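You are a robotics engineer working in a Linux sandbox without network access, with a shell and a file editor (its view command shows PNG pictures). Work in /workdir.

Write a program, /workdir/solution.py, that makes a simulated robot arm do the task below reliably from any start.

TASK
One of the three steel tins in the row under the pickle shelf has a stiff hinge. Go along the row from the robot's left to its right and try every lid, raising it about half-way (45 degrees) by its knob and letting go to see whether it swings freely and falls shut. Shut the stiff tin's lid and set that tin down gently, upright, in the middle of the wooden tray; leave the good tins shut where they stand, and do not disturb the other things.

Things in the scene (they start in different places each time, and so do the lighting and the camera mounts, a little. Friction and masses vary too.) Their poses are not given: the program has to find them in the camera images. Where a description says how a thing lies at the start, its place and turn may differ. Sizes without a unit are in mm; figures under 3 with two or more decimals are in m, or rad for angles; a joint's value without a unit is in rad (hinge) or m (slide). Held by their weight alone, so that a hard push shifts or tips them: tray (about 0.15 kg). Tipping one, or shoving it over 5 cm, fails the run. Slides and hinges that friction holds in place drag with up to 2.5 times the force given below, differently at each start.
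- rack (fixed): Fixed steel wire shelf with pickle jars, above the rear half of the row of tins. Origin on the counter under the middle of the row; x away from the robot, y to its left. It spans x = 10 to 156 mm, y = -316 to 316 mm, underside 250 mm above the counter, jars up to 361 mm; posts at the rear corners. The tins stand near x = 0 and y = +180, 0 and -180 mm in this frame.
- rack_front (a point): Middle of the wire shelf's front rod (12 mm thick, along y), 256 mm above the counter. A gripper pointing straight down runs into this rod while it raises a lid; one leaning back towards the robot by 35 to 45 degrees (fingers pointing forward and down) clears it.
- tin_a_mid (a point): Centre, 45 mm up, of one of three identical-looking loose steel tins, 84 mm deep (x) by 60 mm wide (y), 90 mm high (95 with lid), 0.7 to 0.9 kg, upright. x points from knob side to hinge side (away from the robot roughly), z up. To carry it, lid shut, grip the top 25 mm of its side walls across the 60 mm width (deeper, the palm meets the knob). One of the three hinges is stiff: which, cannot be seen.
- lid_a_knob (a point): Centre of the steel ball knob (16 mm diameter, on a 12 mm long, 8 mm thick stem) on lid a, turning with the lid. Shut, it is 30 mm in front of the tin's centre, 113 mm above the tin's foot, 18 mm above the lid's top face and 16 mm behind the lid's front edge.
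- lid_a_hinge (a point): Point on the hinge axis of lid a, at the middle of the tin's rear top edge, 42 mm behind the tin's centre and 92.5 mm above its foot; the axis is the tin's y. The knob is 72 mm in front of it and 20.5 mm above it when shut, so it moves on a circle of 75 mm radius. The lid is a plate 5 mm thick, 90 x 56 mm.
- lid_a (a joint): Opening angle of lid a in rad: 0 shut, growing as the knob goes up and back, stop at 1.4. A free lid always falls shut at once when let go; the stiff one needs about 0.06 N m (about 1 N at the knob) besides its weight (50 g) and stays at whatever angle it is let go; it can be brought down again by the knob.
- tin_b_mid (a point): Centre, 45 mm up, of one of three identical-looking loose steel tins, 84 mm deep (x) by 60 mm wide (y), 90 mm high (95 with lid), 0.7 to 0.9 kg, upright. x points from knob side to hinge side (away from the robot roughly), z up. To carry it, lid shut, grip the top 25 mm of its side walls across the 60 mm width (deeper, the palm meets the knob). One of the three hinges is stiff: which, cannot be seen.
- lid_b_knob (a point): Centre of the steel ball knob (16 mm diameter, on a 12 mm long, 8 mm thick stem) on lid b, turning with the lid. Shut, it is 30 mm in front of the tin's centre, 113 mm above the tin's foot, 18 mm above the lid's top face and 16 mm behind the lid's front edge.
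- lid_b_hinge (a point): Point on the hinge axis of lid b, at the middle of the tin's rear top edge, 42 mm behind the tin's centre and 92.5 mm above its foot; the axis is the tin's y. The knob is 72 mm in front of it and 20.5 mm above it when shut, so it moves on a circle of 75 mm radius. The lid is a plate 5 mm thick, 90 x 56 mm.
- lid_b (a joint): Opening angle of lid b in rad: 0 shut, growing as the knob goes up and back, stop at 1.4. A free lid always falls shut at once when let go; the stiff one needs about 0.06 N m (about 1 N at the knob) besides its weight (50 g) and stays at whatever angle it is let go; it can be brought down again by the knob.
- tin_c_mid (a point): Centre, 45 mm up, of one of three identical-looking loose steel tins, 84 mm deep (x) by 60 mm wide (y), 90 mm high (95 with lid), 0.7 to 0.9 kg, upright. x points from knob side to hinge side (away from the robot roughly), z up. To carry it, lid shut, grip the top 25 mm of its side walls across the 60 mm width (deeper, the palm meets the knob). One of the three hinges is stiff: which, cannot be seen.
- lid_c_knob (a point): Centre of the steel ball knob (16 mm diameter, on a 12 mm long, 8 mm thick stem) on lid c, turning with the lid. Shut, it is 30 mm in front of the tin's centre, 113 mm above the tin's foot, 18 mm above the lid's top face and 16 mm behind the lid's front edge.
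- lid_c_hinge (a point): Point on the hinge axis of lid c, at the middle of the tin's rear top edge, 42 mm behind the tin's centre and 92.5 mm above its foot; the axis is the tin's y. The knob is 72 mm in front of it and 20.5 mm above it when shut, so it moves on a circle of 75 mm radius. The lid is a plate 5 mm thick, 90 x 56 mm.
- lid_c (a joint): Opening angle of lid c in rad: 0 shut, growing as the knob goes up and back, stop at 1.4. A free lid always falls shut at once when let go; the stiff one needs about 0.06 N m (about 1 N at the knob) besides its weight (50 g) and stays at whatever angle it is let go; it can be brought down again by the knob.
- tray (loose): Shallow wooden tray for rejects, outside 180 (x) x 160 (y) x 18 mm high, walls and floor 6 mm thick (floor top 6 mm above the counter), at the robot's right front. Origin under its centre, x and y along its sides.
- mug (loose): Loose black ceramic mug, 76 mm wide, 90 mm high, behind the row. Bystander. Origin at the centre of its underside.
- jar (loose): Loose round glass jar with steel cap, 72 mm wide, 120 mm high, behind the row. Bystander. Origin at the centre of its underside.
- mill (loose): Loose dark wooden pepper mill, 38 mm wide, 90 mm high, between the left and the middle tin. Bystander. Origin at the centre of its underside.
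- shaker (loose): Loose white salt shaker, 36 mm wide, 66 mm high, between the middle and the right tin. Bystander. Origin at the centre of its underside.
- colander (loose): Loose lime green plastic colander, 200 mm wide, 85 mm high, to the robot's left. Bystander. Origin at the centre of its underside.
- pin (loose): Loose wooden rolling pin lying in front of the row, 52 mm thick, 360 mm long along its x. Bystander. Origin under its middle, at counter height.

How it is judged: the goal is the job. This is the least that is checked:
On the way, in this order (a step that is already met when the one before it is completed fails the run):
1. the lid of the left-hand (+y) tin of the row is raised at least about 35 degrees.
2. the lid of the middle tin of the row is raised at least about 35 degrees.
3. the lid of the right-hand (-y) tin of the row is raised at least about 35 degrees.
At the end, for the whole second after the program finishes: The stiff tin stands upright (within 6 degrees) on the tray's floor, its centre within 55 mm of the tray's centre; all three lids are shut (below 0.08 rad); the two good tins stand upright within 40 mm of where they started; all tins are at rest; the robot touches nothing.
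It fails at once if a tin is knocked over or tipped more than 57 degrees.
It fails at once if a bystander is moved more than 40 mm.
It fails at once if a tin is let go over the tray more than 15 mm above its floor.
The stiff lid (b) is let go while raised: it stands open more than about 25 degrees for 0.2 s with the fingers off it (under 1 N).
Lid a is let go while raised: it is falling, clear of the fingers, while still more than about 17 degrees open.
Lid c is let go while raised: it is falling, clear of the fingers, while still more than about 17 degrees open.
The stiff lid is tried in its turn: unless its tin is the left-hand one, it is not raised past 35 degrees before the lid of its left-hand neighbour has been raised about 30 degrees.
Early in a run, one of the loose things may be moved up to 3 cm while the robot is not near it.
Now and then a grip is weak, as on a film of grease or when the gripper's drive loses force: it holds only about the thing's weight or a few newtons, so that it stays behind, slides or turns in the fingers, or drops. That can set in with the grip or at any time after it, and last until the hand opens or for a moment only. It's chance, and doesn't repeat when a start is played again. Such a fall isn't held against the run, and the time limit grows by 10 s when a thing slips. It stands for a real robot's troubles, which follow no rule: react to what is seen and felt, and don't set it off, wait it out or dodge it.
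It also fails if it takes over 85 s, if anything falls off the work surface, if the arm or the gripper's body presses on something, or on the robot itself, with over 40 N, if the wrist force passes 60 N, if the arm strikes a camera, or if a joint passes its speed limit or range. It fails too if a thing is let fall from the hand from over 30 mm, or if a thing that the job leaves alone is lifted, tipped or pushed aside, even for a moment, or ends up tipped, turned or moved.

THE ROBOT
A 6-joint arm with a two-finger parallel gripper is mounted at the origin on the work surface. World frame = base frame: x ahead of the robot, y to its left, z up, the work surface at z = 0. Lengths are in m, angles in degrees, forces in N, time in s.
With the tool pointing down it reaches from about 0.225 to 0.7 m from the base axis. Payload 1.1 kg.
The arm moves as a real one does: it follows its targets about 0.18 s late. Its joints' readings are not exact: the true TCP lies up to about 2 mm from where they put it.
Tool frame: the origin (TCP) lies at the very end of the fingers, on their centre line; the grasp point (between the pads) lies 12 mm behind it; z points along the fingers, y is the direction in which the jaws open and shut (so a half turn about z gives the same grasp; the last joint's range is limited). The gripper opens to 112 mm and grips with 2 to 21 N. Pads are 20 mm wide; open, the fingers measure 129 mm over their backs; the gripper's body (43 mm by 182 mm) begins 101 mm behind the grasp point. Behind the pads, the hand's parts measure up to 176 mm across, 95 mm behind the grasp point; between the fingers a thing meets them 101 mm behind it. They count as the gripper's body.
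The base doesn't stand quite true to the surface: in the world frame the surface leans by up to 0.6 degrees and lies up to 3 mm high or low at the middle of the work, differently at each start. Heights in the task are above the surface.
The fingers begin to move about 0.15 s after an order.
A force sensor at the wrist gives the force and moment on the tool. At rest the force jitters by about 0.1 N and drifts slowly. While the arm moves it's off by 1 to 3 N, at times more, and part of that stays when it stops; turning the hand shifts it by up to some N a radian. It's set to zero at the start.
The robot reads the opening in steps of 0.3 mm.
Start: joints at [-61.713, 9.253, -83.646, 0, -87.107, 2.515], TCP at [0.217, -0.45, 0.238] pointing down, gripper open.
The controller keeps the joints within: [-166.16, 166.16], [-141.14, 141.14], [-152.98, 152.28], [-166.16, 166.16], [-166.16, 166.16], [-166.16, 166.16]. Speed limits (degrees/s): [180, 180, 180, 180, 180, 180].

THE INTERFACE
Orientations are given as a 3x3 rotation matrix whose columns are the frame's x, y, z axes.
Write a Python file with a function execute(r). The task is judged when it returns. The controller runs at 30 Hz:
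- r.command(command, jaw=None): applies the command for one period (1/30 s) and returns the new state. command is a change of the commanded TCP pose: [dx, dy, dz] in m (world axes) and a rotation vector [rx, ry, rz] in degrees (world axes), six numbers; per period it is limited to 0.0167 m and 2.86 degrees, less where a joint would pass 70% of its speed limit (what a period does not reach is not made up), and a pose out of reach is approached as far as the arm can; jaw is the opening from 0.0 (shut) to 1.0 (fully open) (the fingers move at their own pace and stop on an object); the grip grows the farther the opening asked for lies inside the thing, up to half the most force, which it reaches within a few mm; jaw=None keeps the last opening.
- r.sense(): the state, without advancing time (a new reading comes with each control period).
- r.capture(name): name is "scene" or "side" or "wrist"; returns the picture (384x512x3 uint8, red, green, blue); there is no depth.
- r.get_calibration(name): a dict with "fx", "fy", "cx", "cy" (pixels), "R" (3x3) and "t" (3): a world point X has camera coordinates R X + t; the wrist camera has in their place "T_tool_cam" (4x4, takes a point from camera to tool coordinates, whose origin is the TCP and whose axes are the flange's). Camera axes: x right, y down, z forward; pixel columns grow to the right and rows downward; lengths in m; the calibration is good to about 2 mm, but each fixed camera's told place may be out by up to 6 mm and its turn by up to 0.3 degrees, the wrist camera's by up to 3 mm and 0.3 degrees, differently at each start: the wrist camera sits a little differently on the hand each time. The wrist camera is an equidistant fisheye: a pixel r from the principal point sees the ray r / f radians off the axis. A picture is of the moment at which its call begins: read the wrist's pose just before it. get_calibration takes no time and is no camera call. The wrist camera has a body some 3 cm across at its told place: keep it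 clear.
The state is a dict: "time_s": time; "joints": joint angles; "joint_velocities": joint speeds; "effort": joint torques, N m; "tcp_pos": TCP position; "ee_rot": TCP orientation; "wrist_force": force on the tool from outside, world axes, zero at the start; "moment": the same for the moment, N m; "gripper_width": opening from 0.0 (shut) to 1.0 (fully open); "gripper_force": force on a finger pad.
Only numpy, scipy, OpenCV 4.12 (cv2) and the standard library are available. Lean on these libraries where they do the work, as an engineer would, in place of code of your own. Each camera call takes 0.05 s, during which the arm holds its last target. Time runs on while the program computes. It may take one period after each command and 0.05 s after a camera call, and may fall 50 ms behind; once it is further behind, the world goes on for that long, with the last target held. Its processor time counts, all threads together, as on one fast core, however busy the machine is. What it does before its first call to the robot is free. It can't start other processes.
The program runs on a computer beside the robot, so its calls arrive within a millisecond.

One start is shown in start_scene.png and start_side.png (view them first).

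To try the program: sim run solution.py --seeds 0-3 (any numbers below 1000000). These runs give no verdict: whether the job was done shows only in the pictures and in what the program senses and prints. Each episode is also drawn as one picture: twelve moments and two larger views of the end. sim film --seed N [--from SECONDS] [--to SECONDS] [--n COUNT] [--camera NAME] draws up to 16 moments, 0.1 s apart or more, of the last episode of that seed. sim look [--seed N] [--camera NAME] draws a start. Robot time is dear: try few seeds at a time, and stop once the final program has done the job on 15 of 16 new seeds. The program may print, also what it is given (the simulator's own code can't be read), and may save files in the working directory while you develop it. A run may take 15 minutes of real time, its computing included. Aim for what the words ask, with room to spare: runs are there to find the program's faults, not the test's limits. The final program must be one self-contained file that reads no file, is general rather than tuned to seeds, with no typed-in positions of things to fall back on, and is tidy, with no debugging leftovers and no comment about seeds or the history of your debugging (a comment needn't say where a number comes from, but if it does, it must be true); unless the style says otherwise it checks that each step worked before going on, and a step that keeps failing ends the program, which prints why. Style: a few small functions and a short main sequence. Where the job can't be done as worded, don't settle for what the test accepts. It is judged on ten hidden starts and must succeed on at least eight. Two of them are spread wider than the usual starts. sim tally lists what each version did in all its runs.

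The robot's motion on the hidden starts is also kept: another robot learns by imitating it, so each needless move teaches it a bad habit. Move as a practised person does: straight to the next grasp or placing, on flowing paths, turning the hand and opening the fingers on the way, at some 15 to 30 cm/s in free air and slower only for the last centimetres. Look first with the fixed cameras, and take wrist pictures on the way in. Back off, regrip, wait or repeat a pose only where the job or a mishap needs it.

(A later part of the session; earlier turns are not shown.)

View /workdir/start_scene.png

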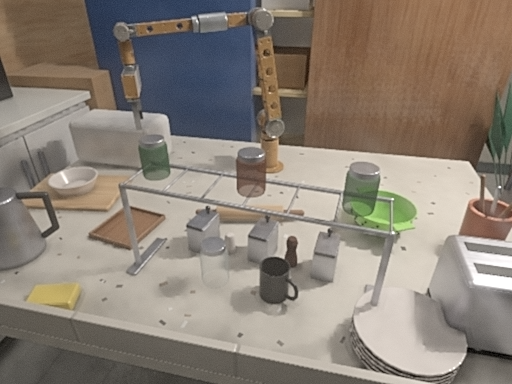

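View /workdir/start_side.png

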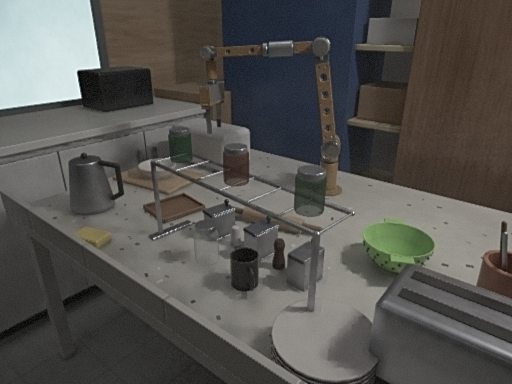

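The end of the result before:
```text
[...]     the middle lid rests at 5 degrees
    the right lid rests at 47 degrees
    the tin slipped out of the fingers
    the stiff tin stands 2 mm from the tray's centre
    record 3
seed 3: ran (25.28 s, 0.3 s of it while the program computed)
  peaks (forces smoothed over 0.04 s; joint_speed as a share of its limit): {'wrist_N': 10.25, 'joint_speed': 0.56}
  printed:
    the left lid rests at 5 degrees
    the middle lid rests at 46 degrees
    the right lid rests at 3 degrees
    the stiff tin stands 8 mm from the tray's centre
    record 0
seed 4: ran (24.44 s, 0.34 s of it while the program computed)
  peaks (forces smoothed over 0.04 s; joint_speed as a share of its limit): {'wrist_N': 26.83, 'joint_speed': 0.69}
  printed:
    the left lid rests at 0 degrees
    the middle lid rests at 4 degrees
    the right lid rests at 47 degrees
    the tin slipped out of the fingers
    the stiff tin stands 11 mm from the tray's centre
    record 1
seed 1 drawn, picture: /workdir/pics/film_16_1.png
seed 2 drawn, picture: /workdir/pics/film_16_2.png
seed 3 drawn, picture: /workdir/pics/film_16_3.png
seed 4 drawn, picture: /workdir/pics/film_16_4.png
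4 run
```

```bash
cd /workdir; python3 show.py 2 12 19.5 2
```

View /workdir/pics/z.png

```text
find_rack 0.0 0.165 [0.5918 0.106  0.     0.095 ]
find_tray 0.0 0.068 [ 0.5078 -0.2233  0.      0.125 ]
find_tin 3.24 0.023 [0.5616 0.2866 0.     0.07  ]
find_tin 3.92 0.02 [0.5615 0.2868 0.     0.08  ]
lid_angle 6.34 0.003 5.25
find_tin 6.83 0.017 [0.5842 0.1034 0.     0.0925]
find_tin 7.54 0.019 [0.5828 0.1026 0.     0.0875]
lid_angle 9.93 0.002 0.7500000000000001
find_tin 10.41 0.027 [ 0.5963 -0.0678  0.      0.12  ]
find_tin 11.09 0.02 [ 0.5948 -0.0693  0.      0.09  ]
lid_angle 13.51 0.005 47.25
lid_angle 15.39 0.005 3.0000000000000004
find_tin 17.34 0.04 [ 0.5916 -0.1039 -0.0015 -0.4764]
find_tray 19.66 0.028 [ 0.5215 -0.2415  0.      0.145 ]
find_tin 22.84 0.043 [ 0.5376 -0.2452  0.0045 -0.4907]
12.01 [571.1 -71.5 106.1] [-0.2  1.3  0.9] [ -11.    1. -119.   26.  -23.  -37.] F [ 0.1 -0.8  0.4] w 15.0 10.5
12.07 [571.9 -71.4 108.3] [-0.9  1.2 -1.3] [ -11.    1. -119.   26.  -23.  -37.] F [-0.8 -0.1  0.2] w 15.0 10.5
12.14 [573.7 -71.2 113.3] [-2.8  1.1 -6.3] [ -11.    1. -119.   26.  -23.  -37.] F [ 0.8 -0.5 -2.1] w 15.0 10.5
12.21 [576.1 -71.  118.8] [ -5.    1.1 -10.8] [ -11.    1. -119.   26.  -24.  -36.] F [-0.4 -0.6 -1.2] w 15.0 10.5
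12.28 [579.  -70.7 124. ] [ -6.9   1.2 -13.7] [ -11.    1. -118.   25.  -24.  -35.] F [-1.3 -0.3 -2.1] w 15.0 10.5
12.34 [582.3 -70.4 129. ] [ -8.    1.3 -14.2] [ -10.    1. -118.   25.  -25.  -35.] F [-0.6 -1.  -2.1] w 15.0 10.5
12.41 [586.  -70.1 133.8] [ -8.5   1.5 -13.4] [ -10.    1. -117.   24.  -25.  -34.] F [-1.8 -0.5 -0.8] w 15.0 10.5
12.47 [590.  -69.8 138.2] [ -8.8   1.6 -12. ] [ -10.    1. -116.   23.  -26.  -33.] F [-1.8 -0.1 -2. ] w 15.0 10.5
12.54 [594.4 -69.4 142.3] [-8.9  1.6 -9.6] [ -10.    1. -115.   22.  -26.  -32.] F [ 0.5  0.1 -2.5] w 15.0 10.5
12.61 [598.9 -68.9 145.9] [-9.2  1.7 -7.6] [ -10.    1. -115.   22.  -27.  -31.] F [ 0.7  0.3 -3.1] w 15.0 10.5
12.68 [602.9 -68.6 148.6] [-9.1  1.7 -6.2] [ -10.    1. -114.   21.  -27.  -30.] F [ 0.2  0.3 -2.1] w 15.0 10.5
12.74 [606.  -68.3 150.5] [-8.2  1.7 -4.7] [  -9.    2. -113.   21.  -28.  -30.] F [-0.9 -0.7 -2. ] w 15.0 10.5
12.81 [608.5 -68.1 151.9] [-7.   1.8 -3.4] [  -9.    2. -112.   20.  -28.  -29.] F [-0.6  0.3 -2.7] w 15.0 10.5
12.88 [610.  -67.9 152.8] [-5.3  1.9 -2.2] [  -9.    2. -112.   20.  -28.  -29.] F [-0.3  0.1 -2.8] w 15.0 10.5
12.94 [610.  -67.9 152.8] [-2.9  2.1 -0.7] [  -9.    3. -111.   20.  -29.  -28.] F [-0.2  0.6 -2.1] w 15.0 10.5
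13.01 [610.  -67.9 152.8] [-1.5  2.2  0. ] [  -9.    3. -111.   20.  -29.  -28.] F [-1.  -0.3 -1.9] w 15.0 10.5
13.07 [610.  -67.9 152.8] [-0.8  2.3  0.4] [  -9.    3. -111.   19.  -29.  -28.] F [-1.1  0.5 -2.1] w 15.0 10.5
13.14 [610.  -67.9 152.8] [-0.4  2.3  0.7] [  -9.    3. -111.   20.  -29.  -28.] F [-1.   0.6 -1.5] w 15.5 1.8
13.21 [610.  -67.9 152.8] [1.8 2.  3.7] [  -9.    3. -110.   19.  -29.  -28.] F [0.6 0.6 1.7] w 21.3 0.0
13.28 [610.  -67.9 152.8] [2.4 1.9 4.4] [  -9.    3. -110.   19.  -29.  -28.] F [0.2 0.6 0.3] w 29.5 0.0
13.34 [610.  -67.9 152.8] [2.3 1.8 4.4] [  -9.    3. -110.   19.  -29.  -28.] F [0.4 0.5 0. ] w 32.8 0.0
13.41 [610.  -67.9 152.8] [2.2 1.8 4.2] [  -9.    3. -110.   19.  -29.  -28.] F [-0.1  0.2 -0.1] w 33.8 0.0
13.47 [610.  -67.9 152.8] [2.1 1.8 4. ] [  -9.    3. -110.   19.  -29.  -28.] F [-0.2  0.3  0.4] w 34.0 0.0
13.59 [610.  -67.9 152.8] [1.9 1.8 3.4] [  -9.    3. -110.   19.  -29.  -28.] F [-0.1  0.1  0.3] w 34.0 0.0
13.66 [609.2 -68.  152.4] [2.2 2.  3. ] [  -9.    3. -110.   19.  -29.  -28.] F [0.5 0.3 0.3] w 34.0 0.0
13.72 [609.2 -68.  152.4] [1.2 2.1 1.7] [  -9.    3. -111.   19.  -29.  -28.] F [-0.1  0.3 -0.2] w 34.0 0.0
13.79 [609.2 -68.  152.4] [0.5 2.1 0.6] [  -9.    3. -111.   19.  -29.  -28.] F [ 0.2  0.3 -0.1] w 33.5 0.0
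13.86 [609.2 -68.  152.4] [-0.   1.9 -0. ] [  -9.    3. -111.   19.  -29.  -28.] F [ 0.1  0.5 -0.4] w 27.7 0.0
13.93 [609.2 -68.  152.4] [-0.3  1.8 -0.4] [  -9.    3. -111.   19.  -29.  -28.] F [-0.1  0.6 -0. ] w 19.6 0.0
13.99 [609.2 -68.  152.4] [-0.4  2.3 -0.5] [  -9.    3. -111.   19.  -29.  -28.] F [-0.2 -0.1  0.4] w 15.0 10.5
14.06 [607.2 -68.2 151.2] [1.6 2.4 0.6] [  -9.    3. -111.   19.  -29.  -28.] F [-0.2  0.1  1.1] w 15.0 10.5
14.12 [602.6 -68.6 148.4] [6.  2.8 3.3] [  -9.    3. -111.   19.  -29.  -28.] F [1.3 0.2 1.7] w 15.0 10.5
14.19 [597.7 -69.1 145. ] [8.7 3.1 5.5] [  -9.    3. -111.   20.  -28.  -29.] F [ 1.6 -0.2  3.6] w 15.0 10.5
14.26 [593.1 -69.5 141.2] [9.7 3.2 7.1] [  -9.    2. -112.   20.  -28.  -29.] F [ 0.1 -0.3  3.8] w 15.0 10.5
14.32 [588.8 -69.9 137. ] [9.6 3.2 8.3] [  -9.    2. -113.   21.  -28.  -30.] F [-0.5  0.7  3.5] w 15.0 10.5
14.39 [584.9 -70.2 132.5] [8.8 3.2 8.9] [ -10.    1. -114.   21.  -27.  -30.] F [-0.7  0.4  4.1] w 15.0 10.5
14.46 [581.3 -70.5 127.7] [7.9 3.2 9.4] [ -10.    1. -115.   22.  -27.  -31.] F [-1.4  1.9  3.1] w 15.0 10.5
14.53 [578.2 -70.8 122.6] [6.7 3.1 9.4] [ -10.    1. -115.   22.  -27.  -32.] F [-1.8  1.6  3.3] w 15.0 10.5
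14.59 [575.5 -71.1 117.5] [5.3 3.1 9.1] [ -10.    1. -116.   23.  -26.  -33.] F [-1.3  1.4  2.2] w 15.0 10.5
14.66 [573.7 -71.2 113.3] [3.8 3.  7.9] [ -10.    1. -117.   24.  -25.  -34.] F [0.5 1.3 2. ] w 15.0 10.5
14.72 [572.5 -71.3 109.9] [2.8 2.8 7.3] [ -10.    1. -118.   25.  -25.  -35.] F [0.8 1.5 1.3] w 15.0 10.5
14.79 [571.6 -71.4 107.3] [2.2 2.5 6.9] [ -11.    1. -118.   25.  -24.  -36.] F [1.6 1.2 1.4] w 15.0 10.5
14.86 [571.1 -71.5 106.1] [1.3 2.3 5.2] [ -11.    1. -118.   26.  -24.  -36.] F [1.1 1.7 2.1] w 15.0 10.5
14.93 [571.1 -71.5 104.4] [0.3 2.1 4.3] [ -11.    1. -119.   26.  -24.  -37.] F [0.5 1.5 1.4] w 15.0 10.5
14.99 [571.1 -71.5 102.7] [-0.5  2.   3.7] [ -11.    1. -119.   27.  -23.  -37.] F [-0.3  1.7  2.4] w 15.0 10.5
15.06 [571.1 -71.5 101.1] [-0.3  1.7  4.4] [ -11.    1. -119.   27.  -23.  -37.] F [-2.9  2.1  6. ] w 15.0 10.5
15.12 [571.1 -71.5 101.1] [0.7 1.  4.3] [ -11.    1. -119.   27.  -23.  -38.] F [-2.7  1.3  6.6] w 15.0 10.5
15.19 [571.1 -71.5 101.1] [1.3 0.7 4.3] [ -11.    1. -119.   27.  -23.  -38.] F [-3.   1.5  6.9] w 15.0 10.5
15.26 [571.1 -71.5 101.1] [1.5 0.6 4.3] [ -11.    1. -119.   27.  -23.  -38.] F [-2.9  1.8  7.2] w 15.0 10.5
15.32 [571.1 -71.5 101.1] [0.4 0.4 2. ] [ -11.    1. -119.   27.  -23.  -38.] F [ 0.6  0.  -0.6] w 18.0 0.0
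15.39 [571.1 -71.5 101.1] [-0.9  0.6 -0.3] [ -11.    2. -119.   27.  -23.  -38.] F [1.  0.4 2.5] w 25.4 0.4
15.51 [571.1 -71.5 101.1] [-1.   0.9 -0.5] [ -11.    2. -119.   27.  -23.  -38.] F [-0.2  2.7  3.5] w 33.3 1.6
15.57 [571.1 -71.5 101.1] [-0.9  0.8 -0.5] [ -11.    2. -119.   27.  -23.  -38.] F [-0.2  2.1  3.5] w 33.8 1.6
15.64 [571.1 -71.5 101.1] [-0.9  0.8 -0.5] [ -11.    2. -119.   27.  -23.  -38.] F [-0.2  2.2  3.6] w 36.8 1.7
15.71 [571.1 -71.5 101.1] [-0.8  1.1 -0.6] [ -11.    2. -119.   27.  -23.  -38.] F [-0.   3.2  3.4] w 44.2 1.7
15.78 [571.1 -71.5 101.1] [-0.7  0.9 -0.6] [ -11.    2. -119.   27.  -23.  -38.] F [0.4 1.9 3.3] w 52.8 1.7
15.84 [571.1 -71.5 101.1] [-0.7  1.1 -0.6] [ -11.    2. -119.   27.  -23.  -38.] F [0.3 2.7 3.8] w 61.7 1.9
15.91 [572.7 -71.3  99.4] [-2.2  0.8  1. ] [ -11.    2. -119.   27.  -23.  -38.] F [-0.1  2.1  4.2] w 70.1 2.1
15.97 [576.5 -71.   95.4] [-4.9 -0.1  4.7] [ -11.    2. -119.   27.  -23.  -38.] F [-2.7  1.2  7. ] w 73.1 3.3
16.04 [582.3 -70.4  89.2] [-7.5 -2.1 10.5] [ -11.    2. -119.   27.  -22.  -38.] F [-3.9  0.7  8.2] w 73.6 4.4
16.11 [588.3 -69.9  82.8] [-6.9 -5.6 16.4] [ -11.    3. -118.   28.  -21.  -39.] F [-4.8  0.  10.7] w 73.9 5.7
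16.18 [592.9 -69.5  77.9] [-4.1 -9.2 20.9] [ -11.    4. -117.   28.  -20.  -40.] F [-5.8  0.3 15.5] w 73.9 7.5
16.24 [596.6 -69.2  74. ] [ -0.5 -10.5  24.5] [ -11.    5. -117.   29.  -20.  -40.] F [-4.   0.5 15.2] w 73.9 7.7
16.31 [599.4 -68.9  71. ] [  3.9 -11.5  27.3] [ -11.    6. -116.   30.  -19.  -41.] F [-4.1  0.1 16.2] w 73.9 7.9
16.38 [601.6 -68.7  68.6] [  7.9 -11.7  29.5] [ -11.    7. -115.   30.  -19.  -41.] F [-6.1 -0.1 21.3] w 73.9 10.1
16.44 [603.3 -68.6  66.8] [ 11.  -11.5  31.1] [ -10.    7. -115.   31.  -18.  -42.] F [-6.2  0.5 23.6] w 73.9 11.4
16.51 [603.6 -68.5  67.3] [ 14.5 -11.2  30.5] [ -10.    8. -114.   31.  -18.  -42.] F [-6.8 -0.1 24.6] w 73.9 12.2
16.57 [603.5 -68.5  71.2] [ 16.5 -11.   26.5] [ -10.    8. -114.   31.  -18.  -42.] F [-6.3  0.  25.5] w 73.9 12.4
16.64 [602.9 -68.6  74.8] [ 17.5 -10.9  22.9] [ -10.    8. -114.   31.  -18.  -42.] F [-5.3 -0.9 24.2] w 72.9 14.3
16.71 [600.3 -68.8  77.7] [ 19.8 -10.7  20.2] [ -10.    8. -114.   30.  -18.  -41.] F [-0.9 -1.6 21. ] w 72.4 12.6
16.77 [595.5 -69.3  82.8] [23.2 -9.3 15.3] [ -10.    8. -114.   30.  -18.  -41.] F [ 4.9 -0.6 15.9] w 74.9 7.9
16.84 [588.6 -69.9  90.1] [25.6 -6.2  8.2] [ -10.    7. -115.   30.  -19.  -40.] F [ 5.1 -0.5 13.6] w 80.2 7.2
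16.91 [579.6 -70.7  99.7] [27.4 -4.4 -1.1] [ -10.    6. -115.   29.  -20.  -40.] F [ 5.7 -1.  12.8] w 81.5 6.8
16.98 [570.9 -71.5 108.9] [25.  -2.  -9.7] [ -10.    5. -116.   28.  -21.  -39.] F [ 2.8 -0.6 10.9] w 82.0 4.8
17.04 [563.1 -72.2 117.2] [ 19.3   1.2 -17.7] [ -10.    3. -118.   27.  -22.  -38.] F [ 2.7 -0.7  8.9] w 82.0 4.9
17.11 [556.3 -72.8 124.5] [ 13.3   5.5 -23.9] [ -11.    2. -119.   26.  -24.  -37.] F [1.9 0.4 3.4] w 82.0 1.8
17.18 [550.4 -73.3 130.8] [  6.4   9.1 -29.2] [ -11.    0. -120.   26.  -25.  -36.] F [1.6 1.8 0.9] w 82.0 0.4
17.24 [545.5 -73.8 136. ] [  0.8   9.7 -32.6] [ -11.   -1. -121.   25.  -27.  -35.] F [-0.6 -0.3 -1.7] w 82.0 0.0
17.31 [541.7 -74.1 140.1] [ -1.7   9.1 -31.5] [ -11.   -3. -121.   25.  -27.  -35.] F [ 0.4 -0.1 -0.9] w 82.0 0.0
17.43 [539.8 -74.3 142.1] [ -6.6   7.6 -24.2] [ -12.   -5. -122.   24.  -29.  -34.] F [-0.9 -0.1 -0.5] w 82.0 0.0
17.49 [540.  -74.4 141.9] [ -8.4   6.8 -20.1] [ -12.   -5. -122.   24.  -29.  -34.] F [0.2 0.1 0.2] w 82.0 0.0
17.56 [540.4 -74.7 141.4] [ -9.5   5.7 -17. ] [ -12.   -6. -122.   23.  -29.  -33.] F [ 0.1  1.  -0.2] w 82.0 0.0
17.62 [541.1 -75.3 140.6] [-10.4   3.7 -14.7] [ -12.   -6. -122.   22.  -29.  -31.] F [-0.5 -0.2  0.3] w 82.0 0.0
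17.69 [542.3 -76.1 139.3] [-11.    3.9 -12.6] [ -11.   -6. -122.   20.  -28.  -28.] F [0.1 1.3 0.3] w 82.0 0.0
17.76 [544.1 -77.4 137.2] [-11.9   3.7 -10.6] [ -10.   -6. -123.   16.  -27.  -22.] F [-0.3  0.4  0.4] w 82.0 0.0
17.82 [546.7 -79.  134.2] [-13.4   4.   -8.3] [  -9.   -6. -123.   12.  -26.  -16.] F [ 0.3  0.6 -0.1] w 82.0 0.0
17.89 [549.9 -81.  130.2] [-15.    4.5  -4.6] [  -7.   -6. -124.    7.  -24.   -8.] F [0.7 1.2 1. ] w 82.0 0.0
17.96 [554.  -83.4 125.2] [-16.9   5.6  -0.4] [  -6.   -6. -124.    1.  -23.   -0.] F [ 0.1  0.7 -0.1] w 82.0 0.0
18.02 [558.9 -86.2 118.9] [-19.2   7.4   3.9] [  -5.   -6. -124.   -5.  -23.    8.] F [0.  0.7 0. ] w 82.0 0.0
18.09 [565.  -89.6 111.2] [-22.   10.    8.9] [  -4.   -5. -125.  -11.  -22.   16.] F [ 0.8 -0.3  0.4] w 82.0 0.0
18.16 [572.1 -93.5 102. ] [-24.7  12.   14.1] [  -3.   -4. -125.  -17.  -21.   24.] F [-0.2  0.6  0.6] w 82.0 0.0
18.23 [578.4 -96.9  93.7] [-26.   12.6  16.4] [  -2.   -2. -125.  -23.  -21.   33.] F [-0.1  0.8  1.7] w 82.0 0.0
18.29 [584.  -99.9  86.4] [-27.1  12.3  15. ] [  -2.   -0. -125.  -29.  -20.   40.] F [ 0.   0.9 -0.5] w 82.0 0.0
18.36 [ 588.4 -102.2   80.6] [-25.9  11.6  13.2] [  -2.    1. -125.  -34.  -20.   46.] F [0.2 0.1 0.2] w 82.0 0.0
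18.43 [ 591.8 -104.    76.1] [-23.5  10.8  11.3] [  -2.    3. -124.  -38.  -19.   51.] F [0.2 0.5 0.4] w 82.0 0.0
18.49 [ 594.5 -105.4   72.6] [-21.   10.1   9.4] [  -2.    4. -124.  -41.  -19.   55.] F [-0.8  0.8  0.9] w 82.0 0.0
18.56 [ 596.6 -106.4   69.8] [-18.6   9.5   7.6] [  -2.    6. -123.  -43.  -18.   58.] F [-0.5  0.   0.4] w 82.0 0.0
18.62 [ 598.2 -107.3   67.6] [-16.5   8.9   6.1] [  -2.    7. -123.  -45.  -18.   61.] F [-0.3 -0.2 -0.1] w 82.0 0.0
18.69 [ 599.1 -107.7   66.5] [-14.2   8.1   4.3] [  -2.    7. -123.  -47.  -18.   63.] F [ 0.4 -0.2  0.5] w 82.0 0.0
18.76 [ 599.1 -107.7   66.5] [-11.9   6.9   2.3] [  -2.    8. -123.  -48.  -18.   64.] F [0.1 0.4 0.5] w 82.0 0.0
18.82 [ 599.1 -107.7   66.5] [-10.3   5.7   1.1] [  -2.    8. -122.  -49.  -18.   65.] F [0.  0.3 0.1] w 81.5 0.0
18.89 [ 599.1 -107.7   66.5] [-8.5  4.7  1.2] [  -2.    9. -122.  -50.  -18.   66.] F [-0.4  0.1  0.8] w 75.7 0.0
18.96 [ 599.1 -107.7   66.5] [-7.   3.7  1.6] [  -2.    9. -122.  -51.  -18.   67.] F [0.  0.3 0. ] w 67.5 0.0
19.02 [ 599.1 -107.7   66.5] [-5.7  4.1  1.9] [  -2.    9. -122.  -51.  -18.   67.] F [-0.7 -0.5  0.2] w 60.7 10.3
19.09 [ 599.1 -107.7   67.3] [-5.1  4.2  1.1] [  -2.    9. -122.  -51.  -18.   68.] F [-1.9  0.4  0.7] w 60.7 10.3
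19.16 [ 599.  -107.7   71.2] [-4.7  4.1 -2.8] [  -2.    9. -122.  -52.  -18.   68.] F [-1.3  0.2 -1. ] w 60.7 10.3
19.23 [ 598.8 -107.8   78.2] [-4.8  4.2 -9.7] [  -2.    9. -122.  -51.  -19.   68.] F [ 1.1 -0.  -4.1] w 60.7 10.3
19.29 [ 597.9 -107.8   88.2] [ -5.7   4.4 -19.7] [  -1.    9. -121.  -50.  -19.   67.] F [ 1.7  1.1 -9. ] w 60.7 10.3
19.36 [ 595.8 -108.   100.9] [ -7.    3.7 -30.4] [  -1.    9. -121.  -48.  -20.   65.] F [  0.    0.4 -10.2] w 60.7 10.3
19.43 [ 591.6 -108.4  113.6] [ -5.8   2.9 -36.4] [  -1.    8. -121.  -46.  -22.   63.] F [ 0.4  0.2 -9.5] w 60.7 10.4
19.49 [ 584.4 -109.1  124.7] [ -0.4   2.7 -36.5] [  -1.    6. -121.  -43.  -23.   60.] F [-0.2  0.2 -8.9] w 60.7 10.4
```

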